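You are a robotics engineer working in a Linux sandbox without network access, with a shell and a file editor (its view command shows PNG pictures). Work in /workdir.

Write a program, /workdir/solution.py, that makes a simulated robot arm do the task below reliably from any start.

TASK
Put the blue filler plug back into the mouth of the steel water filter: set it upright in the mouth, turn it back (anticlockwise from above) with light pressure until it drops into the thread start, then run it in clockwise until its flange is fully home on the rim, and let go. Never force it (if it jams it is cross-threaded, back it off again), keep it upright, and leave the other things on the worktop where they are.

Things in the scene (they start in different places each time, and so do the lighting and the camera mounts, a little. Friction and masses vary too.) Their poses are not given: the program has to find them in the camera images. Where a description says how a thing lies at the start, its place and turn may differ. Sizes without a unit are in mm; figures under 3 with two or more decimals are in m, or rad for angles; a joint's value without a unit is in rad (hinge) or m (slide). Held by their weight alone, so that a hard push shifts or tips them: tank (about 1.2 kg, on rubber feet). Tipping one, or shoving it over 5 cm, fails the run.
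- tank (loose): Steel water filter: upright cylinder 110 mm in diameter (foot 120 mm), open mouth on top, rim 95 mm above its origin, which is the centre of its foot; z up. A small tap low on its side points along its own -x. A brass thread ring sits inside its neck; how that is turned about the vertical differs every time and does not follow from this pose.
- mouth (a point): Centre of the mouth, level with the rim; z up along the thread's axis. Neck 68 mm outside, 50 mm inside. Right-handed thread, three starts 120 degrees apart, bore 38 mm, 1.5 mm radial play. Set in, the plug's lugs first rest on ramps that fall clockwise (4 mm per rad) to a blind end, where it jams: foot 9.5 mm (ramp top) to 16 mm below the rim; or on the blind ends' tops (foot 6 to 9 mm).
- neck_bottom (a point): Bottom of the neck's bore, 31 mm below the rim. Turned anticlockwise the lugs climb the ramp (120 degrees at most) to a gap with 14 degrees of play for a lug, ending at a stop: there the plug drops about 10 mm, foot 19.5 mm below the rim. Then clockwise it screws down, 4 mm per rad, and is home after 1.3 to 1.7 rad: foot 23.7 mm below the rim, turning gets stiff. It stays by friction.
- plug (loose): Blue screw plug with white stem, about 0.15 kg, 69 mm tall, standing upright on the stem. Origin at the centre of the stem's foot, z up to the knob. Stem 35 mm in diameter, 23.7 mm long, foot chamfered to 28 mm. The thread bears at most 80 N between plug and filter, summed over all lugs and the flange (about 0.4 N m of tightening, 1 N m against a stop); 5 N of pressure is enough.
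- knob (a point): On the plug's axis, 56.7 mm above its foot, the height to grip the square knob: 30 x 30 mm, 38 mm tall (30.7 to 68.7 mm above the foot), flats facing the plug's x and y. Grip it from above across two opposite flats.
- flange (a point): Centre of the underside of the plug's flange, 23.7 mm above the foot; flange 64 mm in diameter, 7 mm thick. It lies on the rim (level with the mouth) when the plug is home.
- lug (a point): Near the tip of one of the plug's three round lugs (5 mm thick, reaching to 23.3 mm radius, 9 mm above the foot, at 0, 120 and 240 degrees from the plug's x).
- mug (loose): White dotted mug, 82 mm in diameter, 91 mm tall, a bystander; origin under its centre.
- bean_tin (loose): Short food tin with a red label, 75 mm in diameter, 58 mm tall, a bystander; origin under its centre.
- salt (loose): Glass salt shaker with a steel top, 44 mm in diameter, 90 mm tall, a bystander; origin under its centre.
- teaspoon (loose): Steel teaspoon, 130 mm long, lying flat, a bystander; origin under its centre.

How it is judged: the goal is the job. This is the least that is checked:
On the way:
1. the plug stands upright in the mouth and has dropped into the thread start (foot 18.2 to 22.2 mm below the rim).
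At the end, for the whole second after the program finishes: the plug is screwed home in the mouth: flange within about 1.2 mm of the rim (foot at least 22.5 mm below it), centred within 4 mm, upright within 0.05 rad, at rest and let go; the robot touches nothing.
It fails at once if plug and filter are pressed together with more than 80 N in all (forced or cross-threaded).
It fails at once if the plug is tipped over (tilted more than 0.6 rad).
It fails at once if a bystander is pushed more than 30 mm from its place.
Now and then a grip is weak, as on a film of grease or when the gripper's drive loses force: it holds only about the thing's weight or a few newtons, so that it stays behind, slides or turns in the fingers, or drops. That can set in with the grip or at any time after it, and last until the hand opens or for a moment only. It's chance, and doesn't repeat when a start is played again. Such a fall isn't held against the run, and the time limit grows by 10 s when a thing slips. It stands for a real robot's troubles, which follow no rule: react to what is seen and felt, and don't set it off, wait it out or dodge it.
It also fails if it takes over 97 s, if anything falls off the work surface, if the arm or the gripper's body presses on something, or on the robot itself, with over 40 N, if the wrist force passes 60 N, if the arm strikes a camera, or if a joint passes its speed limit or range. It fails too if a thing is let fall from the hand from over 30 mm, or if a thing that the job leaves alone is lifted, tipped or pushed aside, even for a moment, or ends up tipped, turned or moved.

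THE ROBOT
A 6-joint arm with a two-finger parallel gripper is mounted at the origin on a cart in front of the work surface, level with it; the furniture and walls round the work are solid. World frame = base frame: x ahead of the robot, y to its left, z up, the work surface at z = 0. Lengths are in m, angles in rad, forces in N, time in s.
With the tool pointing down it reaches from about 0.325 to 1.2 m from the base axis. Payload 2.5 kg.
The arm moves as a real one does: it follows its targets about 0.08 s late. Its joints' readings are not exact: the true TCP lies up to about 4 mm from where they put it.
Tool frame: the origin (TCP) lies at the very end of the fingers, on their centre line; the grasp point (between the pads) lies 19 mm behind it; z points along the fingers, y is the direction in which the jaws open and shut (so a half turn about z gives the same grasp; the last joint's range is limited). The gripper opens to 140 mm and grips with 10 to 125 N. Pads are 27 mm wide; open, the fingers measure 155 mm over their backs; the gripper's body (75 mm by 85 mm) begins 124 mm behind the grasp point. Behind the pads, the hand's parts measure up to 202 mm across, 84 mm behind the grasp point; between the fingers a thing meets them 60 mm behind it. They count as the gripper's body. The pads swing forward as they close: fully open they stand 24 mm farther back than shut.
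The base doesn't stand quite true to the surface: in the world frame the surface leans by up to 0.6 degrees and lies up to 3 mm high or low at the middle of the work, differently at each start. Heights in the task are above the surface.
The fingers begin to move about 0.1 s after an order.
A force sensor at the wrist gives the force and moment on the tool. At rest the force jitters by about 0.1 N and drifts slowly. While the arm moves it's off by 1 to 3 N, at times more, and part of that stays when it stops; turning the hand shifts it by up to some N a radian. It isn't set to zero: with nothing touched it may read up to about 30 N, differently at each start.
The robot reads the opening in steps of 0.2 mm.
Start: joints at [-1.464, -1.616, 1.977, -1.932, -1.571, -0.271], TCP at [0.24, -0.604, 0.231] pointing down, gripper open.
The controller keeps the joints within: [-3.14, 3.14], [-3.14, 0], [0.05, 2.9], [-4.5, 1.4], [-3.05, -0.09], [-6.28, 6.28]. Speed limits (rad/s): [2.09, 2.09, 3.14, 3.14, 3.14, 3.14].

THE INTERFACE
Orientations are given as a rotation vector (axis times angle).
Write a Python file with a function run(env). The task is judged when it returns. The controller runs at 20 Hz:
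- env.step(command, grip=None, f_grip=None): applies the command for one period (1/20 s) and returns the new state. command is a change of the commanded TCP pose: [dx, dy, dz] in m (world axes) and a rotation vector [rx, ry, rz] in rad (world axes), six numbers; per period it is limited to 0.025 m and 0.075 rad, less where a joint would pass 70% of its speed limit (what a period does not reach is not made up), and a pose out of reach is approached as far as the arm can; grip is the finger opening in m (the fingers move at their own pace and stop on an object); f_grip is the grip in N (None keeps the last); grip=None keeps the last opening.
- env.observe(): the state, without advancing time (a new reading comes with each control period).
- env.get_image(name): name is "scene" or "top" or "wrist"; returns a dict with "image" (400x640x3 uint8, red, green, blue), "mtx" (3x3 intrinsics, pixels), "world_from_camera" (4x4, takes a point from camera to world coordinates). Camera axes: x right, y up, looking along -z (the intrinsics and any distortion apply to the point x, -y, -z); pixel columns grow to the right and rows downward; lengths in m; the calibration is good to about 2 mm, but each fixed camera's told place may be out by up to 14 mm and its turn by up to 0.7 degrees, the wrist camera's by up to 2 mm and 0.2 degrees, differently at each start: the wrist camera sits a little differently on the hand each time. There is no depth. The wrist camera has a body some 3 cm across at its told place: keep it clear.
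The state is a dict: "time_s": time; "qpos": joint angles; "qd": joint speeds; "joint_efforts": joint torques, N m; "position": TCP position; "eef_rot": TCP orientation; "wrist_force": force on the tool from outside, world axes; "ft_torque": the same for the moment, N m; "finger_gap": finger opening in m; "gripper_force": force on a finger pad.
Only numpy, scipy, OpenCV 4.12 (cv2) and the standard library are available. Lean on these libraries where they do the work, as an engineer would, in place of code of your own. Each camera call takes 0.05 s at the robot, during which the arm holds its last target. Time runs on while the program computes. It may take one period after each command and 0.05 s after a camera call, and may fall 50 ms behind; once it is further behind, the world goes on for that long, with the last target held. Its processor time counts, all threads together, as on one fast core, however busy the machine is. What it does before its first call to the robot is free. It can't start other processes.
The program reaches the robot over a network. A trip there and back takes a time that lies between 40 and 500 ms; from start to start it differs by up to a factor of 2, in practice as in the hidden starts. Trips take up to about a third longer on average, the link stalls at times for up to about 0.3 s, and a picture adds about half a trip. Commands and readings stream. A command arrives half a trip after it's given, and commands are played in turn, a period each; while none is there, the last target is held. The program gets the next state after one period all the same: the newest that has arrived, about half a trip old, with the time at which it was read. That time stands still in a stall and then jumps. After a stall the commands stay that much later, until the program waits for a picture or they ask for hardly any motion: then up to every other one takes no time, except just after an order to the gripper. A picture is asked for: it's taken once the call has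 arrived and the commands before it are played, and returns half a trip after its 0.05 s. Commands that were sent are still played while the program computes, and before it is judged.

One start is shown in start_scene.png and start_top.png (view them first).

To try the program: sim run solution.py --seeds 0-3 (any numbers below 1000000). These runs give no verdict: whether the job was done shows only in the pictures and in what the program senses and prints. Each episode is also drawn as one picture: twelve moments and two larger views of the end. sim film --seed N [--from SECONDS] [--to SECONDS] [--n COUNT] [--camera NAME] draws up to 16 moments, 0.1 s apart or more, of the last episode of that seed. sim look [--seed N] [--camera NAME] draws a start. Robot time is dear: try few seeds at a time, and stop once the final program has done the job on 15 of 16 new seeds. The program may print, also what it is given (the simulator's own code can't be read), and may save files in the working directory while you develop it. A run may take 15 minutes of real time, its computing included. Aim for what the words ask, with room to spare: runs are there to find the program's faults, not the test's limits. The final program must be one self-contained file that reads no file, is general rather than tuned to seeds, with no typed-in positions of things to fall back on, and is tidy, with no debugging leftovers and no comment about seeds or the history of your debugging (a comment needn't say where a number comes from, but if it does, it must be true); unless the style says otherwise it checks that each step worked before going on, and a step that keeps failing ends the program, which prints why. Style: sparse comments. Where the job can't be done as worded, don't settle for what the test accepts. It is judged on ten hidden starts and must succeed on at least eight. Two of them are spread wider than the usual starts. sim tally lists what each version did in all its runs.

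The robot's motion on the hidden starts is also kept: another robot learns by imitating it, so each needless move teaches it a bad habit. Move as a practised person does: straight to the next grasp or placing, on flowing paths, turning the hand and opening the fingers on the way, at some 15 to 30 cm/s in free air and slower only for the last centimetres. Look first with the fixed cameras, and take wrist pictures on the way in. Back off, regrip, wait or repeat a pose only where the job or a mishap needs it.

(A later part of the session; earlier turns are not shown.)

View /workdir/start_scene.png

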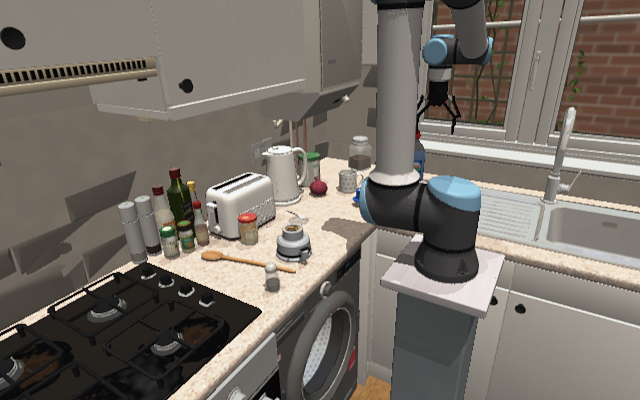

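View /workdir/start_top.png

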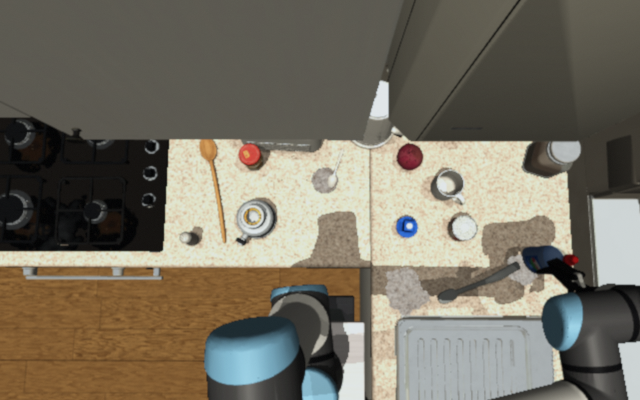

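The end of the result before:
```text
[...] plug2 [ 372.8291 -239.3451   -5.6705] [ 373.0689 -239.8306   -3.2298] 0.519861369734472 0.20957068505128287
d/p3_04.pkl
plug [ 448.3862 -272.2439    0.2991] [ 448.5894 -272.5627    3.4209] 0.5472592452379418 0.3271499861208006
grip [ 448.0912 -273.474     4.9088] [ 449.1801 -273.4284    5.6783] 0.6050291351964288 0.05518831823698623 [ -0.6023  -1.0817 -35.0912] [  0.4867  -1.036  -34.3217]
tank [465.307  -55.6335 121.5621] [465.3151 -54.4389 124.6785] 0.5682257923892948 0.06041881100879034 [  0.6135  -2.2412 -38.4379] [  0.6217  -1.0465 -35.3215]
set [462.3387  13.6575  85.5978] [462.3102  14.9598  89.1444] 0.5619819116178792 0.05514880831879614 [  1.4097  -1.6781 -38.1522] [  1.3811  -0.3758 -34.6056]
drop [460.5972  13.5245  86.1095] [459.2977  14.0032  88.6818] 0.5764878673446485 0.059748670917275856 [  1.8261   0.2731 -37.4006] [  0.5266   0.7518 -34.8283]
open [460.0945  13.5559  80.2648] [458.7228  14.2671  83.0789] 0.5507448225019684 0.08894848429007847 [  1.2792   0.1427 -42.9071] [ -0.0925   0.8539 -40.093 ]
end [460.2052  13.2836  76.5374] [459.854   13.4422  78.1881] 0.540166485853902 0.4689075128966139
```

```bash
cd /workdir; cat > solution.py <<'E'
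"""Screw the blue filler plug back into the water filter. Units: m, rad, N, s."""
import cv2
import numpy as np
from scipy.interpolate import BPoly
from scipy.ndimage import map_coordinates
from scipy.optimize import least_squares
from scipy.spatial.transform import Rotation

DT = 0.05

# Plug, heights above its foot
FLANGE_R, FLANGE_LOW, FLANGE_TOP = 0.032, 0.0237, 0.0307
DOT_R, KNOB_TOP, KNOB_W = 0.00908, 0.0687, 0.030
TCP_ON_PLUG = 0.0385

# Filter, depths of the plug's foot below the rim
RIM, RING_IN, RING_OUT, RING_SUNK = 0.095, 0.019, 0.025, 0.008
RAMP_END, START, HOME = 0.016, 0.0195, 0.0237
PITCH = 0.004

# Robot
OPEN, GRIP = 0.056, 40.0
VIEW_Z, VIEW_YAW, VIEW_SHORT = 0.15, -0.6, 0.060
CUPBOARD_X = 0.49  # the raised wrist stays clear of the wall cupboards up to here
WORK_CENTRE, WORK_HALF = (0.48, -0.05), (0.22, 0.55)
LEVER = 0.35  # moment at the wrist per newton sideways on the plug
K_HAND, K_ARM = 18e3, 20e3
PRESS, TIGHT = 6.0, 0.15

CIRCLE = np.linspace(0, 2 * np.pi, 120, endpoint=False)


class Failed(Exception):
    """A step cannot be done."""


class Slipped(Exception):
    """The plug is no longer held properly."""


def heading(angle):
    return np.stack([np.cos(angle), np.sin(angle), np.zeros_like(angle)], -1)


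def wrap(angle):
    return (angle + np.pi) % (2 * np.pi) - np.pi


# ---------------------------------------------------------------- vision

def project(cam, points):
    k, pose = cam["mtx"], cam["world_from_camera"]
    c = (points - pose[:3, 3]) @ pose[:3, :3]
    return np.stack([k[0, 2] - k[0, 0] * c[..., 0] / c[..., 2],
                     k[1, 2] + k[1, 1] * c[..., 1] / c[..., 2]], -1)


def sample(cam, field, points):
    uv = project(cam, points)
    return map_coordinates(field, [uv[..., 1], uv[..., 0]], order=1, mode="nearest")


def channels(cam):
    return cv2.split(cam["image"].astype(np.float32))


def plan_view(cam, centre, half, z, res):
    """The picture resampled on a level plane: colour channels and the grid's points."""
    x, y = (np.arange(-h, h, res) + c for c, h in zip(centre, half))
    points = np.stack(np.broadcast_arrays(x[:, None], y, z), -1)
    image = cv2.remap(cam["image"], project(cam, points).astype(np.float32), None, cv2.INTER_LINEAR)
    return cv2.split(image.astype(np.float32)), points


def ring_mean(field, inner, outer, res):
    n = int(outer / res) + 1
    r = np.hypot(*np.mgrid[-n:n + 1, -n:n + 1]) * res
    kernel = ((r >= inner) & (r <= outer)).astype(np.float32)
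    return cv2.filter2D(field, -1, kernel / kernel.sum())


def peak(score, points, least):
    i = np.unravel_index(np.argmax(score), score.shape)
    return points[i].copy() if score[i] > least else None


def spot_plug(cam, centre, half, z=0.0, res=0.003):
    """Rough place of the plug's foot: a blue disc of the flange's size."""
    (r, _, b), points = plan_view(cam, centre, half, z + FLANGE_TOP, res)
    blue = np.clip((b - r) / (b + r + 30), 0, 0.25)
    score = ring_mean(blue, 0.016, 0.029, res) - 3 * ring_mean(blue, 0.042, 0.052, res)
    found = peak(score, points, 0.08)
    return None if found is None else found - [0, 0, FLANGE_TOP]


def spot_mouth(cam, centre, half, z=RIM, res=0.002):
    """Rough place of the mouth: a brass ring with grey inside and around it."""
    (r, g, b), points = plan_view(cam, centre, half, z - RING_SUNK, res)
    level = np.maximum(np.maximum(r, g), b) + 30
    brass = (np.minimum(r, g) - b) / level
    colour = (level - 30 - np.minimum(np.minimum(r, g), b)) / level
    around = np.maximum(ring_mean(brass, 0, 0.013, res), ring_mean(brass, 0.029, 0.044, res))
    score = ring_mean(brass, RING_IN, RING_OUT, res) - around
    score -= np.maximum(ring_mean(colour, 0.029, 0.044, res) - 0.1, 0)
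    found = peak(score, points, 0.1)
    return None if found is None else found + [0, 0, RING_SUNK]


def fit_circles(cam, guess, circles, span, angles=CIRCLE):
    """Place of level, coaxial circles, each (field that falls outwards, radius, heights).

    Returns the place and the share of the outline that fits it.
    """
    eye, out = cam["world_from_camera"][:3, 3], heading(angles)
    place = np.array(guess, float)
    for width, scale in ((span, 5e-4), (0.0025, 3e-4), (0.002, 2e-4)):
        edges = []
        for field, radius, heights in circles:
            r = radius + np.arange(-width, width, 1e-4)
            centre = place + [0, 0, heights[0]]
            profile = sample(cam, field, centre + out[:, None] * r[:, None])
            fall = profile[:, :-12] - profile[:, 12:]
            weight = np.maximum(fall - 0.5 * fall.max(1, keepdims=True), 0) + 1e-9
            points = centre + out * (weight @ r[6:-6] / weight.sum(1))[:, None]
            rays = points[fall.max(1) > 8] - eye
            edges.append((rays[:, :2] / rays[:, 2:], radius, heights))
        if sum(len(e[0]) for e in edges) < 20:
            return place, 0.0

        def misses(p):
            return np.concatenate([
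                np.min([np.linalg.norm(eye[:2] + slopes * (p[2] + h - eye[2]) - p[:2], axis=1)
                        for h in heights], 0) - radius
                for slopes, radius, heights in edges]) / scale

        place = least_squares(misses, place, loss="cauchy", x_scale=1e-3, max_nfev=12, ftol=1e-4).x
    return place, np.sum(abs(misses(place)) * scale < 8e-4) / (len(angles) * len(circles))


def fit_flange(cam, foot, angles=CIRCLE):
    r, _, b = channels(cam)
    return fit_circles(cam, foot, [(b - r, FLANGE_R, (FLANGE_TOP, FLANGE_LOW))], 0.006, angles)


def fit_dot(cam, foot):
    """The plug's foot from the white dot on its knob, taking it to be upright."""
    (r, _, b), points = plan_view(cam, foot[:2], (0.03, 0.03), foot[2] + KNOB_TOP, 0.001)
    blue = np.clip((b - r) / (b + r + 30), 0, 0.25)
    dot = peak(ring_mean(blue, 0.011, 0.014, 0.001) - 2 * ring_mean(blue, 0, 0.008, 0.001), points, 0.08)
    if dot is None:
        return foot, 0.0
    return fit_circles(cam, dot - [0, 0, KNOB_TOP], [(channels(cam)[0], DOT_R, (KNOB_TOP,))], 0.0035)


def fit_mouth(cam, mouth):
    r, _, b = channels(cam)
    return fit_circles(cam, mouth, [(r - b, RING_OUT, (-RING_SUNK,)), (b - r, RING_IN, (-RING_SUNK,))], 0.004)


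def knob_yaw(cam, foot):
    """Turn of the knob's flats, modulo a quarter turn, from the straight edges round it."""
    shade = np.log(channels(cam)[2] + 20)
    yaws = np.radians(np.arange(0, 360, 1.5))
    normal, tangent = heading(yaws)[:, None, None], heading(yaws + np.pi / 2)[:, None, None]
    along = np.linspace(-0.011, 0.011, 15)[:, None]
    across = np.arange(0.0115, 0.0181, 0.0005)[:, None, None]
    score = 0
    for height in (KNOB_TOP, FLANGE_TOP):
        patch = sample(cam, shade, foot + [0, 0, height] + normal * across + tangent * along)
        score += (np.clip(patch[:, 2:] - patch[:, :-2], -0.1, 0.1).mean(2) ** 2).sum(1)
    return yaws[np.argmax(score.reshape(4, -1).sum(0))]


# ---------------------------------------------------------------- arm

class Arm:
    """The arm with its tool pointing down; a pose is [x, y, z, yaw]."""

    def __init__(self, env):
        self.env = env
        self.state = env.observe()
        self.target = np.zeros(4)
        self.target = self.pose
        self.holding = False

    @property
    def pose(self):
        x_axis = Rotation.from_rotvec(self.state["eef_rot"]).apply([1, 0, 0])
        yaw = self.target[3] + wrap(np.arctan2(x_axis[1], x_axis[0]) - self.target[3])
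        return np.r_[self.state["position"], yaw]

    def step(self, delta=(0, 0, 0, 0), **gripper):
        self.state = self.env.step([*delta[:3], 0, 0, delta[3]], **gripper)
        self.target = self.target + delta
        if self.holding and abs(self.state["finger_gap"] - KNOB_W) > 0.004:
            raise Slipped("the fingers no longer lie on the knob's flats")

    def move(self, *via, speed=0.25, **gripper):
        """Follow the Bezier curve through the given control poses, easing in and out."""
        curve = BPoly(np.array([self.target, *via])[:, None], [0, 1])
        u = np.linspace(0, 1, 200)
        d = np.diff(curve(u), axis=0)
        cost = np.maximum(np.linalg.norm(d[:, :3], axis=1) / speed, abs(d[:, 3]) / 1.3)
        clock = np.r_[0, np.cumsum(cost + 1e-9)]
        ease = min(0.4, np.sqrt(0.4 * clock[-1]))
        n = int(np.ceil((clock[-1] + ease) / DT))
        t = (np.arange(n) + 0.5) * DT
        progress = np.cumsum(np.minimum(np.minimum(t, n * DT - t), ease))
        for pose in curve(np.interp(progress / progress[-1] * clock[-1], clock, u)):
            self.step(pose - self.target, **gripper)

    def look(self, name="wrist"):
        cam = self.env.get_image(name)
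        self.state = self.env.observe()
        return cam

    def close(self):
        for _ in range(30):
            gap = self.state["finger_gap"]
            self.step(grip=0.0, f_grip=GRIP)
            now = self.state["finger_gap"]
            if now < KNOB_W + 0.002 and abs(now - gap) < 3e-4:
                break
        self.holding = True
        self.step()

    def release(self):
        self.holding = False
        for _ in range(30):
            self.step(grip=OPEN)
            if self.state["finger_gap"] > OPEN - 0.012:
                return
        raise Failed("the gripper does not open")


class Touch:
    """Compliant moves with the plug in the mouth.

    Readings arrive late, so the target may lead the measured pose only by so much:
    that bounds the force of a contact before it is felt.
    """

    def __init__(self, arm):
        self.arm = arm
        readings = []
        for _ in range(7):
            arm.step([0, 0, -2e-4, 0])
            readings.append(self.wrench())
        self.zero = np.mean(readings[3:], 0)
        self.push = self.twist = 0.0
        self.side = np.zeros(2)

    def wrench(self):
        return np.r_[self.arm.state["wrist_force"], self.arm.state["ft_torque"]]

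    def step(self, dz, dyaw):
        """One period, giving way sideways; the sensor's drift with the turn is followed."""
        arm = self.arm
        before, read_at = arm.pose[3], arm.state["time_s"]
        give = self.side - np.clip(self.side, -0.4, 0.4)
        arm.step(np.r_[np.clip(4e-5 * give, -2e-4, 2e-4), dz, dyaw])
        w = self.wrench() - self.zero
        drift = 0.3 * abs(arm.pose[3] - before)
        self.zero[5] += np.clip(w[5], -drift, drift)
        self.push, self.twist = w[2], w[5]
        self.side = np.array([-w[4], w[3]]) / LEVER * (arm.state["time_s"] > read_at)
        if self.push > 35 or np.hypot(*self.side) > 20:
            raise Slipped("the plug binds in the mouth")

    def turn(self, rate, lead, slope, press=PRESS):
        """One period of turning while pressing on a surface that rises by `slope` per rad."""
        pose, target = self.arm.pose, self.arm.target
        ahead = target[3] - pose[3]
        dyaw = np.sign(rate) * np.clip(lead - np.sign(rate) * ahead, 0, abs(rate) * DT)
        surface = pose[2] + self.push / K_HAND + slope * ahead
        wanted = surface - press / K_HAND - press / K_ARM
        self.step(slope * dyaw + 0.4 * (wanted - target[2]), dyaw)

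    def sink(self, floor):
        """Lower the plug until it rests on something."""
        felt = 0
        for _ in range(200):
            pose, target = self.arm.pose, self.arm.target
            if pose[2] < floor:
                raise Slipped("the hand went down without meeting the thread")
            felt = felt + 1 if self.push > 3.5 else 0
            if felt >= 3:
                return
            if felt:
                self.turn(0, 0, 0)
            else:
                ease = 0.04 * (self.twist - np.clip(self.twist, -0.07, 0.07))
                self.step(-np.clip(0.001 - (pose[2] - target[2]), 0, 3e-4), ease)
        raise Slipped("the plug does not settle")


# ---------------------------------------------------------------- the job

class Job:
    def __init__(self, env):
        self.arm = Arm(env)
        self.mouth = None
        self.plug = None
        self.hang = TCP_ON_PLUG

    def survey(self):
        for _ in range(3):
            cam = self.arm.look("top")
            self.plug = spot_plug(cam, WORK_CENTRE, WORK_HALF)
            self.mouth = spot_mouth(cam, WORK_CENTRE, WORK_HALF)
            if self.plug is not None and self.mouth is not None:
                return
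        raise Failed("the top camera does not show both the plug and the filter")

    def pick(self):
        arm = self.arm
        arm.move([min(self.plug[0], CUPBOARD_X), self.plug[1], VIEW_Z, VIEW_YAW], grip=OPEN)
        cam = arm.look()
        foot = spot_plug(cam, self.plug[:2], (0.11, 0.11))
        foot, share = fit_flange(cam, foot)
        top, dshare = fit_dot(cam, foot)
        print('plug', foot, share, top, dshare)
        self.mouth += foot - self.plug
        yaw = arm.target[3] + (knob_yaw(cam, top) - arm.target[3] + 0.15) % (np.pi / 2) - 0.15
        x, y, z = foot + [0, 0, TCP_ON_PLUG]
        arm.move([x, y, z + 0.08, yaw], [x, y, z + 0.06, yaw], [x, y, z, yaw], speed=0.16)
        arm.close()

    def held_foot(self, cam):
        """Where the foot of the held plug is from the TCP."""
        arm = self.arm
        foot, share = fit_dot(cam, arm.target[:3] - [0, 0, self.hang])
        fl, fs = fit_flange(cam, foot, arm.target[3] + np.linspace(-1.6, 1.6, 80))
        pose = cam["world_from_camera"]
        print('held', foot - arm.target[:3], share, fl - foot, fs)
        return foot - arm.target[:3]

    def carry(self):
        arm = self.arm
        x, y, _, yaw = arm.target
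        course = np.arctan2(self.mouth[1] - y, self.mouth[0] - x)
        off = wrap(yaw - course)
        end_yaw = yaw - off + np.clip(off, -0.45, 0.45)
        view = self.mouth - VIEW_SHORT * heading(end_yaw) + [0, 0, TCP_ON_PLUG + 0.025]
        up = [min(x, CUPBOARD_X + 0.02), y, view[2] + 0.005, yaw]
        arm.move([x, y, up[2], yaw], up, [*view, end_yaw])
        cam = arm.look()
        offset = self.held_foot(cam)
        self.hang = -offset[2]
        rough = spot_mouth(cam, self.mouth[:2], (0.08, 0.08), self.mouth[2])
        mouth, share = fit_mouth(cam, rough)
        print('mouth', self.mouth, mouth, share)
        self.mouth = mouth
        x, y, z = mouth - offset + [0, 0, 0.004]
        arm.move([x, y, arm.target[2], end_yaw], [x, y, z + 0.012, end_yaw], [x, y, z, end_yaw], speed=0.15)

    def depth(self):
        return self.mouth[2] - (self.arm.pose[2] - self.hang)

    def find_start(self, touch):
        arm = self.arm
        floor = self.mouth[2] + self.hang - 0.024
        touch.sink(floor)
        began = arm.pose[3]
        light = 0
        while self.depth() < (RAMP_END + START) / 2:
            if arm.pose[3] - began > 2.7:
                raise Failed("no thread start")
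            light = light + 1 if touch.push < 1.5 else 0
            if light >= 2 or touch.twist < -0.15:
                print('sink', arm.state['time_s'], self.depth(), arm.pose[3] - began)
                touch.sink(floor)
                print('landed', arm.state['time_s'], self.depth(), arm.pose[3] - began)
                light = 0
            touch.turn(0.6, 0.12, PITCH)
        print('start', self.depth())

    def run_in(self, touch):
        arm = self.arm
        began = arm.pose[3]
        while touch.twist < TIGHT and began - arm.pose[3] < 2.2:
            far = began - arm.pose[3] < 0.8
            touch.turn(-0.6, 0.12 if far else 0.03, PITCH if self.depth() < HOME - 0.001 else 0, 4.0)
        print('tight', self.depth(), began - arm.pose[3])
        for _ in range(8):
            touch.turn(0, 0, 0, 4.0)

    def do(self):
        arm = self.arm
        self.survey()
        self.pick()
        self.carry()
        touch = Touch(arm)
        self.find_start(touch)
        self.held_foot(arm.look())
        self.run_in(touch)
        self.held_foot(arm.look())
        arm.release()
        arm.move(arm.target + [0, 0, 0.06, 0], speed=0.15)


def run(env):
    try:
        Job(env).do()
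    except (Failed, Slipped) as why:
        print("stopped:", why)
E
cat > hook.py <<'E'

import pickle,os
_run=run
def run(env):
    np.set_printoptions(precision=4,suppress=True,linewidth=150)
    D={'log':[],'pics':[]}; cur={}
    s0=Arm.step; l0=Arm.look; t0=Touch.__init__
    def step(self,*a,**k):
        try: s0(self,*a,**k)
        finally:
            t=cur.get('t')
            D['log'].append((self.target.copy(),self.state,None if t is None or not hasattr(t,'zero') else t.zero.copy()))
    def look(self,*a):
        c=l0(self,*a); D['pics'].append(dict(c,pose=self.target.copy(),s=self.state)); return c
    def ti(self,*a,**k):
        cur['t']=self; t0(self,*a,**k)
    Arm.step=step;Arm.look=look;Touch.__init__=ti
    try: _run(env)
    finally:
        Arm.step=s0;Arm.look=l0;Touch.__init__=t0
        f='d/r_%03d.pkl'%len(os.listdir('d')); 
        while os.path.exists(f): f=f[:-4]+'b.pkl'
        pickle.dump(D,open(f,'wb')); print(f)
E
cat > show.py <<'E'
import pickle,sys,numpy as np
np.set_printoptions(precision=1,suppress=True,linewidth=170,sign=' ',floatmode='fixed')
from scipy.spatial.transform import Rotation as R
D=pickle.load(open(sys.argv[1],'rb'));k=int(sys.argv[2]);t0,t1=map(float,sys.argv[3:5]) if len(sys.argv)>3 else (None,999)
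o=None
for p,s,z in D['log'][::k]:
    if (z is None and t0 is None) or s['time_s']>t1 or (t0 is not None and s['time_s']<t0): continue
    if z is None: z=np.zeros(6)
    if o is None:o=p[:2]
    m=R.from_rotvec(s['eef_rot']).as_matrix();y=np.arctan2(m[1,0],m[0,0]); y=p[3]+(y-p[3]+np.pi)%(2*np.pi)-np.pi
    w=np.r_[s['wrist_force'],s['ft_torque']]-z
    print('%.2f'%s['time_s'],(p[:2]-o)*1e3,'z %.2f %.2f yaw %.3f %.3f'%(p[2]*1e3,s['position'][2]*1e3,p[3],y),'Fz %.1f'%w[2],np.array([-w[4],w[3]])/.35,'Tz %.3f (%.3f)'%(w[5],s['ft_torque'][2]),'%.1f %.0f'%(s['finger_gap']*1e3,s['gripper_force']))
E
cat solution.py hook.py > dbg.py; sim run dbg.py --seeds 0; python3 show.py $(ls d/r_*|tail -1) 2
```

```text
seed 0: ran (31.12 s)
  peaks (forces smoothed over 0.04 s; joint_speed as a share of its limit): {'wrist_N': 13.9, 'joint_speed': 0.39}
  printed:
    plug [ 0.4481 -0.272  -0.0011] 0.8916666666666667 [ 0.4481 -0.2723  0.0016] 0.9916666666666667
    held [ 0.0007 -0.0023 -0.0344] 1.0 [-0.0003 -0.0001  0.0042] 0.7875
    mouth [0.4641 0.018  0.0939] [0.4607 0.0131 0.0981] 0.95
    sink 13.1667 0.00770130511074088 1.2435565251468041
    landed 15.6 0.017641502730996766 1.334630447263561
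    sink 15.9667 0.017347340177555542 1.436689066584906
    landed 16.3167 0.0177009867825184 1.5261906679882795
    sink 16.5167 0.01753926359085886 1.5363908320881294
    landed 16.9083 0.01779455983789914 1.6170372693537702
    start 0.017853916737857578
    held [ 0.0008  0.0005 -0.0339] 1.0 [ 0.0005 -0.0003  0.0032] 0.8625
    tight 0.021613425492386998 1.8105784736157442
    held [ 0.0008 -0.0008 -0.0342] 1.0 [-0.0005 -0.0003  0.0013] 0.8625
    d/r_005.pkl
seed 0 drawn, picture: /workdir/pics/film_6_0.png
1 run
7.30 [ 0.0  0.0] z 134.54 135.36 yaw 1.066 1.066 Fz -0.2 [ 0.0 -0.0] Tz -0.004 (0.023) 28.8 39
7.41 [ 0.0  0.0] z 134.11 134.90 yaw 1.066 1.066 Fz 0.1 [ 0.0  0.0] Tz -0.007 (0.020) 28.8 39
7.52 [ 0.0  0.0] z 133.62 134.31 yaw 1.066 1.066 Fz -0.1 [ 0.0 -0.0] Tz -0.006 (0.021) 28.8 39
7.62 [ 0.0  0.0] z 133.10 133.88 yaw 1.066 1.066 Fz -0.0 [ 0.0  0.0] Tz -0.009 (0.018) 28.8 39
7.72 [ 0.0  0.0] z 132.63 133.39 yaw 1.066 1.066 Fz -0.2 [ 0.0 -0.0] Tz -0.001 (0.026) 28.8 39
7.81 [ 0.0  0.0] z 132.17 132.90 yaw 1.066 1.066 Fz -0.3 [ 0.0  0.0] Tz -0.002 (0.025) 28.8 39
7.92 [ 0.0  0.0] z 131.67 132.38 yaw 1.066 1.066 Fz 0.1 [ 0.0  0.0] Tz -0.005 (0.022) 28.8 39
8.02 [ 0.0  0.0] z 131.21 131.89 yaw 1.066 1.066 Fz -0.0 [ 0.0  0.0] Tz -0.000 (0.026) 28.8 39
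8.12 [ 0.0  0.0] z 130.66 131.41 yaw 1.066 1.066 Fz 0.0 [ 0.0  0.0] Tz -0.003 (0.024) 28.8 39
8.21 [ 0.0  0.0] z 130.19 130.94 yaw 1.066 1.066 Fz 0.3 [ 0.0 -0.0] Tz -0.009 (0.018) 28.8 39
8.32 [ 0.0  0.0] z 129.69 130.45 yaw 1.066 1.066 Fz 0.7 [ 0.2 -0.3] Tz -0.005 (0.022) 28.8 39
8.42 [ 0.0 -0.0] z 129.24 130.08 yaw 1.066 1.066 Fz 1.3 [ 0.5 -0.7] Tz -0.005 (0.022) 28.8 39
8.51 [ 0.0 -0.0] z 128.91 129.62 yaw 1.066 1.066 Fz 0.3 [ 1.1 -1.4] Tz -0.008 (0.019) 28.8 39
8.60 [ 0.1 -0.1] z 128.40 129.25 yaw 1.066 1.066 Fz 0.4 [ 1.3 -1.6] Tz -0.003 (0.024) 28.8 39
8.71 [ 0.2 -0.2] z 128.07 128.86 yaw 1.066 1.066 Fz 0.7 [ 1.3 -1.6] Tz -0.000 (0.027) 28.8 39
8.82 [ 0.2 -0.3] z 127.62 128.40 yaw 1.066 1.066 Fz 0.1 [ 1.2 -1.5] Tz -0.002 (0.024) 28.8 39
8.92 [ 0.3 -0.4] z 127.22 128.02 yaw 1.066 1.066 Fz 0.5 [ 1.0 -1.3] Tz -0.002 (0.025) 28.8 39
9.02 [ 0.3 -0.5] z 126.82 127.56 yaw 1.066 1.066 Fz 0.5 [ 0.9 -1.1] Tz -0.006 (0.021) 28.8 39
9.12 [ 0.4 -0.5] z 126.32 127.12 yaw 1.066 1.066 Fz 0.3 [ 0.6 -1.0] Tz -0.001 (0.026) 28.8 39
9.22 [ 0.4 -0.6] z 125.86 126.66 yaw 1.066 1.066 Fz 0.2 [ 0.4 -1.0] Tz -0.004 (0.023) 28.8 39
9.32 [ 0.4 -0.6] z 125.40 126.17 yaw 1.066 1.066 Fz 0.1 [ 0.3 -1.0] Tz -0.005 (0.022) 28.8 39
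9.42 [ 0.4 -0.7] z 124.94 125.70 yaw 1.066 1.066 Fz 0.3 [ 0.2 -0.9] Tz -0.007 (0.020) 28.8 39
9.45 [ 0.4 -0.7] z 124.55 125.55 yaw 1.066 1.066 Fz 0.3 [ 0.2 -0.8] Tz -0.001 (0.026) 28.8 39
9.62 [ 0.4 -0.7] z 124.25 124.87 yaw 1.066 1.066 Fz 0.3 [ 0.2 -0.7] Tz -0.002 (0.025) 28.8 39
9.72 [ 0.4 -0.7] z 123.74 124.56 yaw 1.066 1.066 Fz 0.0 [ 0.1 -0.5] Tz 0.000 (0.027) 28.8 39
9.82 [ 0.4 -0.8] z 123.30 124.02 yaw 1.066 1.066 Fz -0.1 [ 0.1 -0.5] Tz -0.006 (0.021) 28.8 39
9.91 [ 0.4 -0.8] z 122.78 123.61 yaw 1.066 1.066 Fz 0.0 [ 0.1 -0.4] Tz -0.004 (0.022) 28.8 39
10.01 [ 0.4 -0.8] z 122.40 123.11 yaw 1.066 1.066 Fz -0.1 [ 0.1 -0.4] Tz -0.000 (0.026) 28.8 39
10.12 [ 0.4 -0.8] z 121.83 122.60 yaw 1.066 1.066 Fz 0.1 [ 0.1 -0.4] Tz -0.002 (0.024) 28.8 39
10.20 [ 0.4 -0.8] z 121.48 122.23 yaw 1.066 1.066 Fz 0.0 [ 0.1 -0.4] Tz -0.003 (0.024) 28.8 39
10.32 [ 0.4 -0.8] z 120.93 121.63 yaw 1.066 1.066 Fz -0.0 [ 0.2 -0.4] Tz -0.002 (0.025) 28.8 39
10.42 [ 0.4 -0.8] z 120.48 121.24 yaw 1.066 1.066 Fz 0.4 [ 0.1 -0.3] Tz -0.001 (0.025) 28.8 39
10.51 [ 0.4 -0.8] z 120.01 120.77 yaw 1.066 1.066 Fz 2.1 [-0.3 -0.3] Tz 0.007 (0.033) 28.8 39
10.61 [ 0.4 -0.8] z 119.94 120.51 yaw 1.066 1.066 Fz 5.0 [-0.8 -0.3] Tz 0.000 (0.027) 28.8 40
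10.72 [ 0.3 -0.8] z 120.21 120.30 yaw 1.096 1.066 Fz 8.9 [-1.6 -0.2] Tz -0.003 (0.024) 28.8 40
10.82 [ 0.2 -0.8] z 120.48 120.37 yaw 1.156 1.068 Fz 5.7 [-0.1 -0.9] Tz -0.037 (-0.010) 28.8 40
10.91 [ 0.3 -0.8] z 120.64 120.67 yaw 1.207 1.109 Fz 3.5 [ 1.2 -1.4] Tz -0.035 (-0.015) 28.8 40
11.02 [ 0.3 -0.9] z 120.81 120.87 yaw 1.258 1.172 Fz 3.8 [ 1.4 -1.5] Tz -0.016 (-0.011) 28.8 40
11.11 [ 0.4 -1.0] z 121.02 121.02 yaw 1.317 1.216 Fz 3.3 [ 1.7 -1.7] Tz -0.011 (-0.023) 28.8 40
11.22 [ 0.5 -1.1] z 121.18 121.31 yaw 1.362 1.276 Fz 3.1 [ 1.9 -1.7] Tz 0.003 (-0.023) 28.8 40
11.31 [ 0.7 -1.2] z 121.45 121.45 yaw 1.420 1.324 Fz 4.5 [ 1.5 -1.3] Tz -0.000 (-0.017) 28.8 40
11.41 [ 0.7 -1.3] z 121.64 121.63 yaw 1.472 1.376 Fz 3.0 [ 1.6 -1.3] Tz 0.005 (-0.011) 28.8 40
11.51 [ 0.8 -1.4] z 121.78 121.89 yaw 1.519 1.429 Fz 2.8 [ 1.8 -1.3] Tz -0.006 (-0.017) 28.8 40
11.62 [ 1.0 -1.4] z 122.03 122.09 yaw 1.576 1.485 Fz 4.5 [ 2.1 -1.4] Tz -0.005 (-0.030) 28.8 40
11.72 [ 1.1 -1.5] z 122.29 122.31 yaw 1.630 1.537 Fz 4.9 [ 1.6 -1.2] Tz 0.012 (-0.016) 28.8 40
11.81 [ 1.2 -1.6] z 122.50 122.49 yaw 1.685 1.588 Fz 4.3 [ 1.6 -1.0] Tz 0.005 (-0.014) 28.8 40
11.92 [ 1.3 -1.6] z 122.68 122.73 yaw 1.735 1.646 Fz 4.3 [ 1.8 -0.9] Tz -0.001 (-0.015) 28.8 40
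12.02 [ 1.4 -1.6] z 122.88 122.92 yaw 1.788 1.698 Fz 3.6 [ 2.1 -1.0] Tz -0.002 (-0.017) 28.8 40
12.11 [ 1.5 -1.7] z 123.11 123.14 yaw 1.844 1.748 Fz 4.4 [ 1.6 -0.9] Tz 0.010 (-0.007) 28.8 40
12.21 [ 1.6 -1.7] z 123.32 123.33 yaw 1.894 1.801 Fz 4.7 [ 1.6 -0.7] Tz -0.001 (-0.012) 28.8 40
12.32 [ 1.7 -1.7] z 123.53 123.51 yaw 1.951 1.858 Fz 3.7 [ 1.7 -0.6] Tz -0.003 (-0.011) 28.8 40
12.42 [ 1.9 -1.8] z 123.67 123.78 yaw 1.999 1.910 Fz 4.2 [ 2.1 -0.7] Tz -0.001 (-0.017) 28.8 40
12.51 [ 2.0 -1.8] z 123.96 123.97 yaw 2.054 1.962 Fz 4.4 [ 1.7 -0.7] Tz 0.012 (-0.004) 28.8 40
12.60 [ 2.1 -1.8] z 124.17 124.12 yaw 2.110 2.008 Fz 5.0 [ 1.6 -0.5] Tz -0.001 (-0.006) 28.8 40
12.72 [ 2.2 -1.8] z 124.35 124.36 yaw 2.158 2.070 Fz 3.7 [ 1.6 -0.4] Tz -0.002 (-0.003) 28.8 40
12.82 [ 2.3 -1.8] z 124.55 124.57 yaw 2.209 2.120 Fz 3.7 [ 1.6 -0.3] Tz 0.003 (-0.005) 28.8 40
12.92 [ 2.4 -1.8] z 124.73 124.72 yaw 2.267 2.175 Fz 3.3 [ 0.7 -0.4] Tz 0.022 (0.025) 28.8 40
13.02 [ 2.4 -1.8] z 124.87 124.80 yaw 2.320 2.227 Fz 2.1 [ 0.2  0.4] Tz 0.015 (0.034) 28.8 39
13.12 [ 2.4 -1.8] z 124.89 124.79 yaw 2.370 2.283 Fz 1.2 [ 0.5  0.2] Tz 0.013 (0.046) 28.8 39
13.21 [ 2.4 -1.8] z 124.59 124.83 yaw 2.400 2.331 Fz 0.2 [ 0.6  0.1] Tz 0.002 (0.045) 28.8 39
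13.31 [ 2.4 -1.8] z 123.99 124.79 yaw 2.400 2.382 Fz -0.3 [ 0.6  0.1] Tz 0.007 (0.060) 28.8 39
13.41 [ 2.4 -1.8] z 123.61 124.38 yaw 2.400 2.399 Fz -0.2 [ 0.6  0.1] Tz -0.008 (0.048) 28.8 39
13.52 [ 2.4 -1.8] z 123.08 123.80 yaw 2.400 2.400 Fz 0.1 [ 0.7  0.1] Tz -0.005 (0.049) 28.8 39
13.60 [ 2.5 -1.8] z 122.58 123.48 yaw 2.400 2.400 Fz -0.0 [ 0.8 -0.1] Tz -0.003 (0.051) 28.8 39
13.71 [ 2.5 -1.8] z 122.18 122.95 yaw 2.400 2.400 Fz 0.3 [ 1.1 -0.4] Tz 0.008 (0.062) 28.8 39
13.82 [ 2.6 -1.8] z 121.65 122.52 yaw 2.400 2.400 Fz 0.4 [ 1.2 -0.5] Tz 0.009 (0.063) 28.8 39
13.91 [ 2.6 -1.8] z 121.30 122.10 yaw 2.400 2.400 Fz 0.5 [ 1.4 -0.6] Tz 0.013 (0.067) 28.8 39
14.02 [ 2.7 -1.8] z 120.90 121.63 yaw 2.400 2.400 Fz 0.7 [ 1.4 -0.7] Tz 0.020 (0.075) 28.8 39
14.10 [ 2.8 -1.9] z 120.45 121.30 yaw 2.400 2.400 Fz 0.8 [ 1.4 -0.7] Tz 0.014 (0.068) 28.8 39
14.21 [ 2.9 -1.9] z 120.07 120.84 yaw 2.400 2.400 Fz 0.7 [ 1.4 -0.6] Tz 0.018 (0.072) 28.8 39
14.31 [ 3.0 -1.9] z 119.67 120.45 yaw 2.400 2.400 Fz 0.6 [ 1.4 -0.6] Tz 0.016 (0.071) 28.8 39
14.41 [ 3.1 -1.9] z 119.24 120.02 yaw 2.400 2.400 Fz 0.5 [ 1.5 -0.5] Tz 0.020 (0.075) 28.8 39
14.52 [ 3.1 -1.9] z 118.80 119.60 yaw 2.400 2.400 Fz 0.5 [ 1.4 -0.3] Tz 0.014 (0.069) 28.8 39
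14.62 [ 3.2 -1.9] z 118.39 119.12 yaw 2.400 2.400 Fz 0.2 [ 1.3 -0.3] Tz 0.013 (0.068) 28.8 39
14.72 [ 3.3 -1.9] z 117.96 118.69 yaw 2.400 2.400 Fz 0.0 [ 1.1 -0.2] Tz 0.012 (0.066) 28.8 39
14.80 [ 3.3 -1.9] z 117.50 118.30 yaw 2.400 2.400 Fz -0.0 [ 0.9 -0.1] Tz 0.002 (0.057) 28.8 39
14.91 [ 3.4 -1.9] z 117.04 117.80 yaw 2.400 2.400 Fz -0.3 [ 0.7  0.1] Tz -0.005 (0.050) 28.8 39
15.02 [ 3.4 -1.9] z 116.50 117.31 yaw 2.400 2.400 Fz -0.3 [ 0.7  0.1] Tz -0.004 (0.051) 28.8 39
15.11 [ 3.4 -1.9] z 116.10 116.88 yaw 2.400 2.400 Fz -0.0 [ 0.6  0.1] Tz -0.002 (0.053) 28.8 39
15.22 [ 3.4 -1.9] z 115.58 116.33 yaw 2.400 2.400 Fz -0.2 [ 0.6  0.1] Tz 0.003 (0.058) 28.8 39
15.32 [ 3.5 -1.9] z 115.13 115.90 yaw 2.400 2.400 Fz -0.1 [ 0.7  0.1] Tz 0.002 (0.057) 28.8 39
15.41 [ 3.5 -1.9] z 114.73 115.44 yaw 2.400 2.400 Fz 0.3 [ 0.7  0.1] Tz -0.006 (0.049) 28.8 39
15.52 [ 3.5 -1.9] z 114.21 115.06 yaw 2.400 2.400 Fz 4.6 [-0.7  0.5] Tz -0.001 (0.054) 28.8 40
15.60 [ 3.4 -1.9] z 114.51 114.90 yaw 2.400 2.400 Fz 8.6 [-2.0  0.8] Tz 0.001 (0.056) 28.8 40
15.71 [ 3.3 -1.9] z 114.92 114.81 yaw 2.460 2.400 Fz 10.3 [-2.2  1.1] Tz 0.003 (0.057) 28.8 40
15.82 [ 3.2 -1.8] z 115.18 114.99 yaw 2.520 2.418 Fz 4.7 [ 1.0 -0.2] Tz -0.037 (0.018) 28.8 40
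15.92 [ 3.2 -1.8] z 115.22 115.17 yaw 2.564 2.473 Fz 1.4 [ 0.9 -0.1] Tz -0.006 (0.036) 28.8 39
16.02 [ 3.2 -1.8] z 114.94 115.24 yaw 2.593 2.526 Fz 1.2 [ 0.9  0.0] Tz -0.005 (0.039) 28.8 39
16.12 [ 3.3 -1.8] z 114.34 115.31 yaw 2.593 2.576 Fz 0.0 [ 4.6  2.9] Tz -0.110 (-0.078) 28.8 39
16.21 [ 3.7 -1.6] z 114.22 115.09 yaw 2.586 2.592 Fz 4.6 [ 2.8  3.1] Tz -0.215 (-0.195) 28.8 40
16.32 [ 3.8 -1.4] z 114.57 114.84 yaw 2.586 2.592 Fz 10.9 [-1.4  2.7] Tz -0.167 (-0.148) 28.8 40
16.40 [ 3.6 -1.2] z 114.96 114.82 yaw 2.646 2.587 Fz 10.7 [-2.8  1.2] Tz -0.097 (-0.079) 28.8 40
16.52 [ 3.5 -1.2] z 115.24 115.00 yaw 2.706 2.602 Fz 3.9 [ 0.4 -0.7] Tz -0.397 (-0.379) 28.8 40
16.60 [ 3.5 -1.2] z 114.68 115.03 yaw 2.694 2.622 Fz 1.8 [ 1.5 -0.2] Tz -0.348 (-0.338) 28.8 40
16.72 [ 3.6 -1.2] z 114.12 115.10 yaw 2.675 2.683 Fz -0.7 [ 1.5  0.3] Tz -0.230 (-0.232) 28.8 39
16.82 [ 3.7 -1.2] z 114.10 114.98 yaw 2.660 2.699 Fz 6.4 [-1.0  1.0] Tz -0.193 (-0.208) 28.8 40
16.91 [ 3.6 -1.1] z 114.53 114.75 yaw 2.660 2.683 Fz 13.4 [-4.2  1.6] Tz 0.011 (-0.006) 28.8 41
17.27 [ 3.3 -1.0] z 114.89 114.99 yaw 2.660 2.689 Fz 4.1 [ 0.4 -0.2] Tz -0.183 (-0.194) 28.8 40
17.38 [ 3.3 -1.0] z 114.52 115.02 yaw 2.600 2.689 Fz 3.6 [ 0.6 -0.2] Tz -0.118 (-0.130) 28.8 40
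17.48 [ 3.3 -1.0] z 114.32 115.04 yaw 2.553 2.646 Fz 4.5 [ 0.5  0.7] Tz 0.100 (0.092) 28.8 40
17.57 [ 3.3 -1.0] z 114.25 114.89 yaw 2.502 2.588 Fz 7.5 [ 0.1  1.0] Tz 0.086 (0.093) 28.8 40
17.67 [ 3.3 -1.0] z 114.25 114.82 yaw 2.445 2.545 Fz 8.9 [ 0.1  0.8] Tz 0.080 (0.105) 28.8 40
17.77 [ 3.3 -0.9] z 114.30 114.85 yaw 2.405 2.494 Fz 8.9 [ 0.2  1.1] Tz 0.073 (0.109) 28.8 40
17.88 [ 3.3 -0.9] z 114.30 114.86 yaw 2.346 2.438 Fz 8.7 [ 0.3  0.9] Tz 0.056 (0.110) 28.8 40
17.97 [ 3.3 -0.8] z 114.32 114.86 yaw 2.296 2.395 Fz 10.1 [-0.2  0.8] Tz 0.045 (0.114) 28.8 40
18.07 [ 3.3 -0.8] z 114.35 114.90 yaw 2.245 2.334 Fz 8.6 [ 1.0  1.1] Tz 0.001 (0.086) 28.8 40
18.18 [ 3.4 -0.7] z 114.31 114.91 yaw 2.194 2.287 Fz 6.5 [ 1.5  1.7] Tz 0.008 (0.090) 28.8 40
18.27 [ 3.4 -0.6] z 114.24 114.84 yaw 2.141 2.237 Fz 6.7 [ 0.3  0.5] Tz -0.020 (0.074) 28.8 40
18.38 [ 3.4 -0.6] z 114.15 114.67 yaw 2.087 2.182 Fz 7.0 [-0.5 -0.7] Tz -0.011 (0.067) 28.8 40
18.38 [ 3.4 -0.6] z 114.12 114.67 yaw 2.062 2.182 Fz 7.0 [-0.5 -0.7] Tz -0.003 (0.067) 28.8 40
18.57 [ 3.4 -0.7] z 114.01 114.37 yaw 2.032 2.090 Fz 5.1 [-1.6 -1.8] Tz 0.010 (0.078) 28.8 40
18.67 [ 3.3 -0.8] z 113.73 114.29 yaw 1.972 2.064 Fz 3.9 [-1.7 -2.0] Tz 0.014 (0.082) 28.8 40
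18.77 [ 3.2 -0.9] z 113.54 114.09 yaw 1.926 2.019 Fz 5.2 [-2.0 -2.0] Tz 0.013 (0.089) 28.8 40
18.88 [ 3.0 -1.1] z 113.36 113.88 yaw 1.869 1.957 Fz 5.5 [-2.2 -1.8] Tz -0.011 (0.074) 28.8 40
18.98 [ 2.9 -1.2] z 113.17 113.70 yaw 1.814 1.909 Fz 4.0 [-1.6 -1.6] Tz -0.006 (0.065) 28.8 40
19.07 [ 2.8 -1.3] z 113.02 113.41 yaw 1.789 1.852 Fz 3.0 [-1.2 -1.1] Tz 0.003 (0.064) 28.8 40
19.18 [ 2.8 -1.3] z 112.98 113.21 yaw 1.789 1.802 Fz 4.3 [-1.0 -0.8] Tz -0.020 (0.042) 28.8 40
19.26 [ 2.7 -1.3] z 112.87 113.14 yaw 1.762 1.790 Fz 4.3 [-0.8 -0.4] Tz -0.000 (0.051) 28.8 40
19.37 [ 2.7 -1.3] z 112.83 113.12 yaw 1.758 1.779 Fz 3.5 [-0.5 -0.4] Tz 0.002 (0.054) 28.8 40
19.48 [ 2.7 -1.3] z 112.76 113.07 yaw 1.738 1.762 Fz 3.9 [-0.4 -0.3] Tz -0.007 (0.044) 28.8 40
19.57 [ 2.7 -1.3] z 112.73 113.01 yaw 1.729 1.753 Fz 4.4 [-0.5 -0.3] Tz 0.005 (0.055) 28.8 40
19.66 [ 2.7 -1.3] z 112.68 112.96 yaw 1.714 1.739 Fz 4.6 [-0.7 -0.4] Tz -0.002 (0.053) 28.8 40
19.77 [ 2.6 -1.3] z 112.64 112.90 yaw 1.701 1.726 Fz 4.7 [-0.8 -0.5] Tz 0.007 (0.062) 28.8 40
19.87 [ 2.6 -1.4] z 112.60 112.88 yaw 1.691 1.713 Fz 4.4 [-0.9 -0.6] Tz 0.003 (0.061) 28.8 40
19.98 [ 2.6 -1.4] z 112.57 112.85 yaw 1.675 1.699 Fz 4.6 [-0.9 -0.7] Tz -0.006 (0.052) 28.8 40
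20.07 [ 2.5 -1.4] z 112.53 112.78 yaw 1.664 1.689 Fz 4.1 [-0.8 -0.7] Tz -0.005 (0.052) 28.8 40
20.18 [ 2.5 -1.4] z 112.46 112.77 yaw 1.650 1.673 Fz 4.5 [-0.6 -0.7] Tz -0.011 (0.042) 28.8 40
20.27 [ 2.5 -1.4] z 112.42 112.68 yaw 1.637 1.662 Fz 3.9 [-0.5 -0.7] Tz -0.009 (0.040) 28.8 40
20.38 [ 2.5 -1.5] z 112.35 112.65 yaw 1.625 1.647 Fz 3.8 [-0.6 -0.6] Tz -0.003 (0.043) 28.8 40
20.47 [ 2.5 -1.5] z 112.28 112.57 yaw 1.611 1.636 Fz 3.9 [-0.6 -0.5] Tz -0.001 (0.041) 28.8 40
20.57 [ 2.4 -1.5] z 112.23 112.49 yaw 1.598 1.621 Fz 3.8 [-0.6 -0.5] Tz -0.003 (0.040) 28.8 40
20.67 [ 2.4 -1.5] z 112.14 112.46 yaw 1.585 1.610 Fz 3.6 [-0.7 -0.5] Tz 0.002 (0.042) 28.8 40
20.77 [ 2.4 -1.5] z 112.07 112.39 yaw 1.572 1.597 Fz 3.9 [-0.7 -0.4] Tz -0.004 (0.040) 28.8 40
20.87 [ 2.4 -1.5] z 112.03 112.29 yaw 1.561 1.584 Fz 4.1 [-0.8 -0.4] Tz 0.001 (0.045) 28.8 40
20.98 [ 2.3 -1.5] z 111.96 112.25 yaw 1.547 1.570 Fz 4.0 [-0.8 -0.4] Tz -0.002 (0.045) 28.8 40
21.07 [ 2.3 -1.5] z 111.92 112.19 yaw 1.534 1.558 Fz 4.3 [-0.9 -0.4] Tz -0.003 (0.044) 28.8 40
21.17 [ 2.3 -1.5] z 111.88 112.14 yaw 1.521 1.545 Fz 4.7 [-0.9 -0.4] Tz -0.002 (0.042) 28.8 40
21.27 [ 2.2 -1.5] z 111.83 112.10 yaw 1.508 1.531 Fz 4.6 [-0.8 -0.3] Tz 0.002 (0.046) 28.8 40
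21.37 [ 2.2 -1.5] z 111.77 112.06 yaw 1.496 1.519 Fz 4.5 [-0.7 -0.3] Tz -0.001 (0.047) 28.8 40
21.47 [ 2.2 -1.5] z 111.74 112.02 yaw 1.483 1.506 Fz 4.3 [-0.8 -0.3] Tz 0.002 (0.051) 28.8 40
21.57 [ 2.1 -1.5] z 111.69 111.95 yaw 1.470 1.493 Fz 4.3 [-0.8 -0.2] Tz 0.000 (0.049) 28.8 40
21.66 [ 2.1 -1.5] z 111.62 111.88 yaw 1.457 1.482 Fz 4.1 [-0.9 -0.2] Tz 0.001 (0.050) 28.8 40
21.77 [ 2.1 -1.5] z 111.58 111.87 yaw 1.446 1.468 Fz 4.9 [-0.9 -0.2] Tz -0.007 (0.043) 28.8 40
21.88 [ 2.0 -1.5] z 111.55 111.82 yaw 1.430 1.455 Fz 4.8 [-1.1 -0.2] Tz 0.008 (0.056) 28.8 40
21.96 [ 2.0 -1.5] z 111.52 111.77 yaw 1.419 1.445 Fz 4.8 [-1.0 -0.2] Tz -0.006 (0.047) 28.8 40
22.07 [ 1.9 -1.5] z 111.47 111.71 yaw 1.405 1.429 Fz 4.6 [-0.8 -0.3] Tz -0.009 (0.042) 28.8 40
22.15 [ 1.9 -1.5] z 111.41 111.70 yaw 1.393 1.420 Fz 3.8 [-0.6 -0.3] Tz -0.007 (0.040) 28.8 40
22.15 [ 1.9 -1.5] z 111.38 111.70 yaw 1.390 1.420 Fz 3.8 [-0.6 -0.3] Tz -0.006 (0.040) 28.8 40
22.37 [ 1.9 -1.5] z 111.38 111.61 yaw 1.390 1.399 Fz 4.1 [-0.5 -0.3] Tz -0.007 (0.039) 28.8 40
22.48 [ 1.9 -1.5] z 111.30 111.62 yaw 1.369 1.397 Fz 3.8 [-0.5 -0.3] Tz -0.005 (0.035) 28.8 40
22.57 [ 1.9 -1.5] z 111.27 111.55 yaw 1.363 1.391 Fz 4.2 [-0.5 -0.3] Tz -0.004 (0.035) 28.8 40
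22.68 [ 1.9 -1.5] z 111.22 111.47 yaw 1.353 1.372 Fz 3.8 [-0.6 -0.3] Tz -0.007 (0.029) 28.8 40
22.77 [ 1.9 -1.5] z 111.15 111.44 yaw 1.338 1.364 Fz 4.1 [-0.6 -0.3] Tz -0.004 (0.029) 28.8 40
22.88 [ 1.8 -1.5] z 111.10 111.39 yaw 1.330 1.351 Fz 3.8 [-0.6 -0.2] Tz -0.002 (0.032) 28.8 40
22.98 [ 1.8 -1.5] z 111.03 111.32 yaw 1.314 1.338 Fz 3.7 [-0.6 -0.2] Tz 0.002 (0.036) 28.8 40
23.07 [ 1.8 -1.5] z 110.99 111.25 yaw 1.304 1.328 Fz 4.5 [-0.6 -0.2] Tz 0.003 (0.039) 28.8 40
23.17 [ 1.8 -1.5] z 110.94 111.23 yaw 1.291 1.315 Fz 4.1 [-0.7 -0.2] Tz -0.001 (0.040) 28.8 40
23.27 [ 1.8 -1.5] z 110.88 111.15 yaw 1.278 1.303 Fz 4.0 [-0.8 -0.3] Tz 0.001 (0.043) 28.8 40
23.38 [ 1.7 -1.5] z 110.83 111.10 yaw 1.268 1.290 Fz 4.1 [-0.8 -0.3] Tz -0.001 (0.044) 28.8 40
23.47 [ 1.7 -1.5] z 110.76 111.07 yaw 1.255 1.279 Fz 4.2 [-0.8 -0.2] Tz 0.000 (0.042) 28.8 40
23.57 [ 1.7 -1.5] z 110.74 111.00 yaw 1.243 1.267 Fz 4.9 [-1.2 -0.2] Tz 0.005 (0.049) 28.8 40
23.68 [ 1.6 -1.5] z 110.71 110.99 yaw 1.230 1.255 Fz 5.9 [-1.7 -0.1] Tz 0.019 (0.067) 28.8 40
23.77 [ 1.5 -1.5] z 110.74 110.96 yaw 1.218 1.242 Fz 6.5 [-1.9 -0.0] Tz 0.024 (0.076) 28.8 40
23.88 [ 1.4 -1.5] z 110.74 110.94 yaw 1.208 1.230 Fz 6.3 [-1.7  0.1] Tz 0.007 (0.062) 28.8 40
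23.98 [ 1.3 -1.5] z 110.69 110.95 yaw 1.194 1.218 Fz 4.8 [-1.0  0.1] Tz -0.002 (0.056) 28.8 40
24.06 [ 1.2 -1.5] z 110.67 110.99 yaw 1.183 1.210 Fz 4.1 [-0.6  0.2] Tz 0.005 (0.059) 28.8 40
24.06 [ 1.2 -1.5] z 110.67 110.99 yaw 1.180 1.210 Fz 4.1 [-0.6  0.2] Tz 0.004 (0.059) 28.8 40
24.06 [ 1.2 -1.5] z 110.67 110.99 yaw 1.180 1.210 Fz 4.1 [-0.6  0.2] Tz 0.004 (0.059) 28.8 40
24.38 [ 1.2 -1.5] z 110.64 110.91 yaw 1.159 1.188 Fz 5.4 [-0.8  0.4] Tz 0.001 (0.060) 28.8 40
24.46 [ 1.2 -1.5] z 110.68 110.95 yaw 1.157 1.184 Fz 5.6 [-0.9  0.3] Tz 0.002 (0.062) 28.8 40
24.57 [ 1.1 -1.5] z 110.68 110.96 yaw 1.151 1.180 Fz 5.4 [-0.8  0.3] Tz -0.003 (0.058) 28.8 40
24.67 [ 1.1 -1.5] z 110.70 110.96 yaw 1.143 1.163 Fz 5.5 [-0.9  0.3] Tz -0.004 (0.059) 28.8 40
24.76 [ 1.1 -1.5] z 110.67 110.92 yaw 1.128 1.155 Fz 4.8 [-0.6  0.3] Tz -0.002 (0.056) 28.8 40
24.88 [ 1.1 -1.5] z 110.64 110.96 yaw 1.122 1.148 Fz 4.9 [-0.6  0.3] Tz 0.001 (0.058) 28.8 40
24.97 [ 1.0 -1.5] z 110.64 110.91 yaw 1.112 1.135 Fz 5.5 [-0.9  0.3] Tz 0.005 (0.064) 28.8 40
25.07 [ 1.0 -1.5] z 110.65 110.91 yaw 1.098 1.125 Fz 5.8 [-1.1  0.4] Tz 0.010 (0.073) 28.8 40
25.16 [ 0.9 -1.5] z 110.66 110.94 yaw 1.092 1.118 Fz 5.9 [-1.0  0.4] Tz 0.004 (0.068) 28.8 40
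25.27 [ 0.9 -1.5] z 110.67 110.93 yaw 1.081 1.104 Fz 6.0 [-0.9  0.3] Tz -0.009 (0.060) 28.8 40
25.38 [ 0.9 -1.5] z 110.68 110.94 yaw 1.069 1.095 Fz 5.4 [-0.7  0.3] Tz -0.009 (0.056) 28.8 40
25.48 [ 0.8 -1.5] z 110.67 110.94 yaw 1.062 1.087 Fz 5.1 [-0.8  0.3] Tz -0.002 (0.061) 28.8 40
25.56 [ 0.8 -1.5] z 110.67 110.93 yaw 1.050 1.076 Fz 5.1 [-1.0  0.3] Tz 0.002 (0.065) 28.8 40
25.68 [ 0.8 -1.5] z 110.66 110.93 yaw 1.040 1.065 Fz 5.7 [-1.1  0.2] Tz -0.000 (0.062) 28.8 40
25.77 [ 0.7 -1.5] z 110.68 110.93 yaw 1.031 1.056 Fz 6.0 [-1.2  0.2] Tz 0.007 (0.070) 28.8 40
25.78 [ 0.6 -1.5] z 110.70 110.94 yaw 1.025 1.055 Fz 5.8 [-1.2  0.2] Tz 0.007 (0.073) 28.8 40
25.98 [ 0.6 -1.5] z 110.71 110.94 yaw 1.025 1.035 Fz 5.7 [-1.0  0.0] Tz 0.007 (0.072) 28.8 40
26.07 [ 0.6 -1.5] z 110.68 110.95 yaw 1.002 1.031 Fz 5.6 [-1.0  0.0] Tz 0.003 (0.074) 28.8 40
26.16 [ 0.5 -1.5] z 110.69 110.95 yaw 0.998 1.026 Fz 4.6 [-0.7 -0.0] Tz -0.004 (0.067) 28.8 40
26.27 [ 0.5 -1.5] z 110.67 110.96 yaw 0.993 1.014 Fz 6.0 [-1.7  0.1] Tz 0.019 (0.089) 28.8 40
26.37 [ 0.4 -1.5] z 110.68 110.94 yaw 0.975 1.002 Fz 5.5 [-1.4  0.1] Tz 0.017 (0.093) 28.8 40
26.47 [ 0.3 -1.5] z 110.68 110.96 yaw 0.969 0.997 Fz 5.8 [-1.4  0.1] Tz 0.019 (0.097) 28.8 40
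26.57 [ 0.2 -1.5] z 110.69 110.95 yaw 0.964 0.987 Fz 5.6 [-1.5  0.1] Tz 0.034 (0.113) 28.8 40
26.67 [ 0.2 -1.5] z 110.69 110.93 yaw 0.949 0.975 Fz 5.6 [-1.3  0.1] Tz 0.032 (0.116) 28.8 40
26.77 [ 0.1 -1.5] z 110.66 110.97 yaw 0.941 0.968 Fz 4.4 [-0.7  0.0] Tz 0.028 (0.114) 28.8 40
26.88 [ 0.1 -1.5] z 110.65 110.94 yaw 0.935 0.959 Fz 5.0 [-0.9  0.1] Tz 0.045 (0.133) 28.8 40
26.92 [ 0.0 -1.5] z 110.63 110.92 yaw 0.924 0.954 Fz 4.9 [-1.0  0.1] Tz 0.049 (0.141) 28.8 40
26.92 [ 0.0 -1.5] z 110.65 110.92 yaw 0.924 0.954 Fz 4.9 [-1.0  0.1] Tz 0.049 (0.141) 28.8 40
27.18 [ 0.0 -1.5] z 110.65 110.91 yaw 0.924 0.932 Fz 6.1 [-1.5  0.4] Tz 0.093 (0.184) 28.8 40
27.27 [-0.1 -1.5] z 110.65 110.89 yaw 0.899 0.926 Fz 5.9 [-1.5  0.5] Tz 0.097 (0.196) 28.8 40
27.37 [-0.2 -1.5] z 110.67 110.94 yaw 0.894 0.923 Fz 5.6 [-1.5  0.4] Tz 0.108 (0.208) 28.8 40
27.48 [-0.3 -1.5] z 110.67 110.91 yaw 0.880 0.902 Fz 5.9 [-1.1  0.7] Tz 0.134 (0.238) 28.8 40
27.57 [-0.3 -1.5] z 110.66 110.91 yaw 0.868 0.895 Fz 4.3 [ 0.0  0.5] Tz 0.114 (0.222) 28.8 40
27.68 [-0.3 -1.5] z 110.62 110.92 yaw 0.863 0.884 Fz 4.2 [-0.3  0.5] Tz 0.147 (0.256) 28.8 40
27.77 [-0.3 -1.5] z 110.67 110.92 yaw 0.854 0.871 Fz 5.5 [-1.0  0.2] Tz 0.177 (0.291) 28.8 40
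27.88 [-0.4 -1.5] z 110.76 110.93 yaw 0.854 0.864 Fz 6.8 [-2.0  0.3] Tz 0.217 (0.334) 28.8 40
27.98 [-0.5 -1.5] z 110.82 110.92 yaw 0.854 0.855 Fz 3.6 [-0.7 -0.4] Tz 0.204 (0.324) 28.8 40
28.07 [-0.5 -1.5] z 110.71 110.97 yaw 0.854 0.854 Fz 1.4 [ 1.3 -0.7] Tz 0.113 (0.234) 28.8 39
28.37 [-0.5 -1.5] z 110.68 110.92 yaw 0.854 0.854 Fz 3.9 [ 0.2 -0.1] Tz 0.095 (0.216) 28.8 40
28.42 [-0.5 -1.5] z 110.68 110.96 yaw 0.854 0.854 Fz 4.0 [ 0.2 -0.1] Tz 0.090 (0.211) 28.8 40
28.42 [-0.5 -1.5] z 110.68 110.96 yaw 0.854 0.854 Fz 4.0 [ 0.2 -0.1] Tz 0.090 (0.211) 28.8 40
28.68 [-0.5 -1.5] z 110.68 110.71 yaw 0.854 0.854 Fz 1.5 [-0.1  0.1] Tz -0.102 (0.019) 55.9 0
28.77 [-0.5 -1.5] z 112.34 110.68 yaw 0.854 0.854 Fz 1.3 [-0.1  0.1] Tz -0.099 (0.022) 56.1 0
28.87 [-0.5 -1.5] z 117.34 110.72 yaw 0.854 0.854 Fz 1.5 [-0.1  0.1] Tz -0.100 (0.021) 56.1 0
28.98 [-0.5 -1.5] z 125.68 110.67 yaw 0.854 0.854 Fz 1.3 [-0.1  0.1] Tz -0.101 (0.020) 56.1 0
29.07 [-0.5 -1.5] z 137.34 110.99 yaw 0.854 0.854 Fz 1.0 [-0.1  0.1] Tz -0.092 (0.030) 56.1 0
29.18 [-0.5 -1.5] z 150.26 113.59 yaw 0.854 0.854 Fz 0.7 [-0.1  0.1] Tz -0.096 (0.025) 56.1 0
29.27 [-0.5 -1.5] z 160.26 119.55 yaw 0.854 0.854 Fz 1.0 [-0.1  0.1] Tz -0.102 (0.020) 56.1 0
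29.37 [-0.5 -1.5] z 166.93 127.95 yaw 0.854 0.854 Fz 1.4 [-0.1  0.0] Tz -0.096 (0.025) 56.1 0
29.48 [-0.5 -1.5] z 170.26 141.12 yaw 0.854 0.854 Fz 1.0 [-0.1  0.1] Tz -0.096 (0.025) 56.1 0
```

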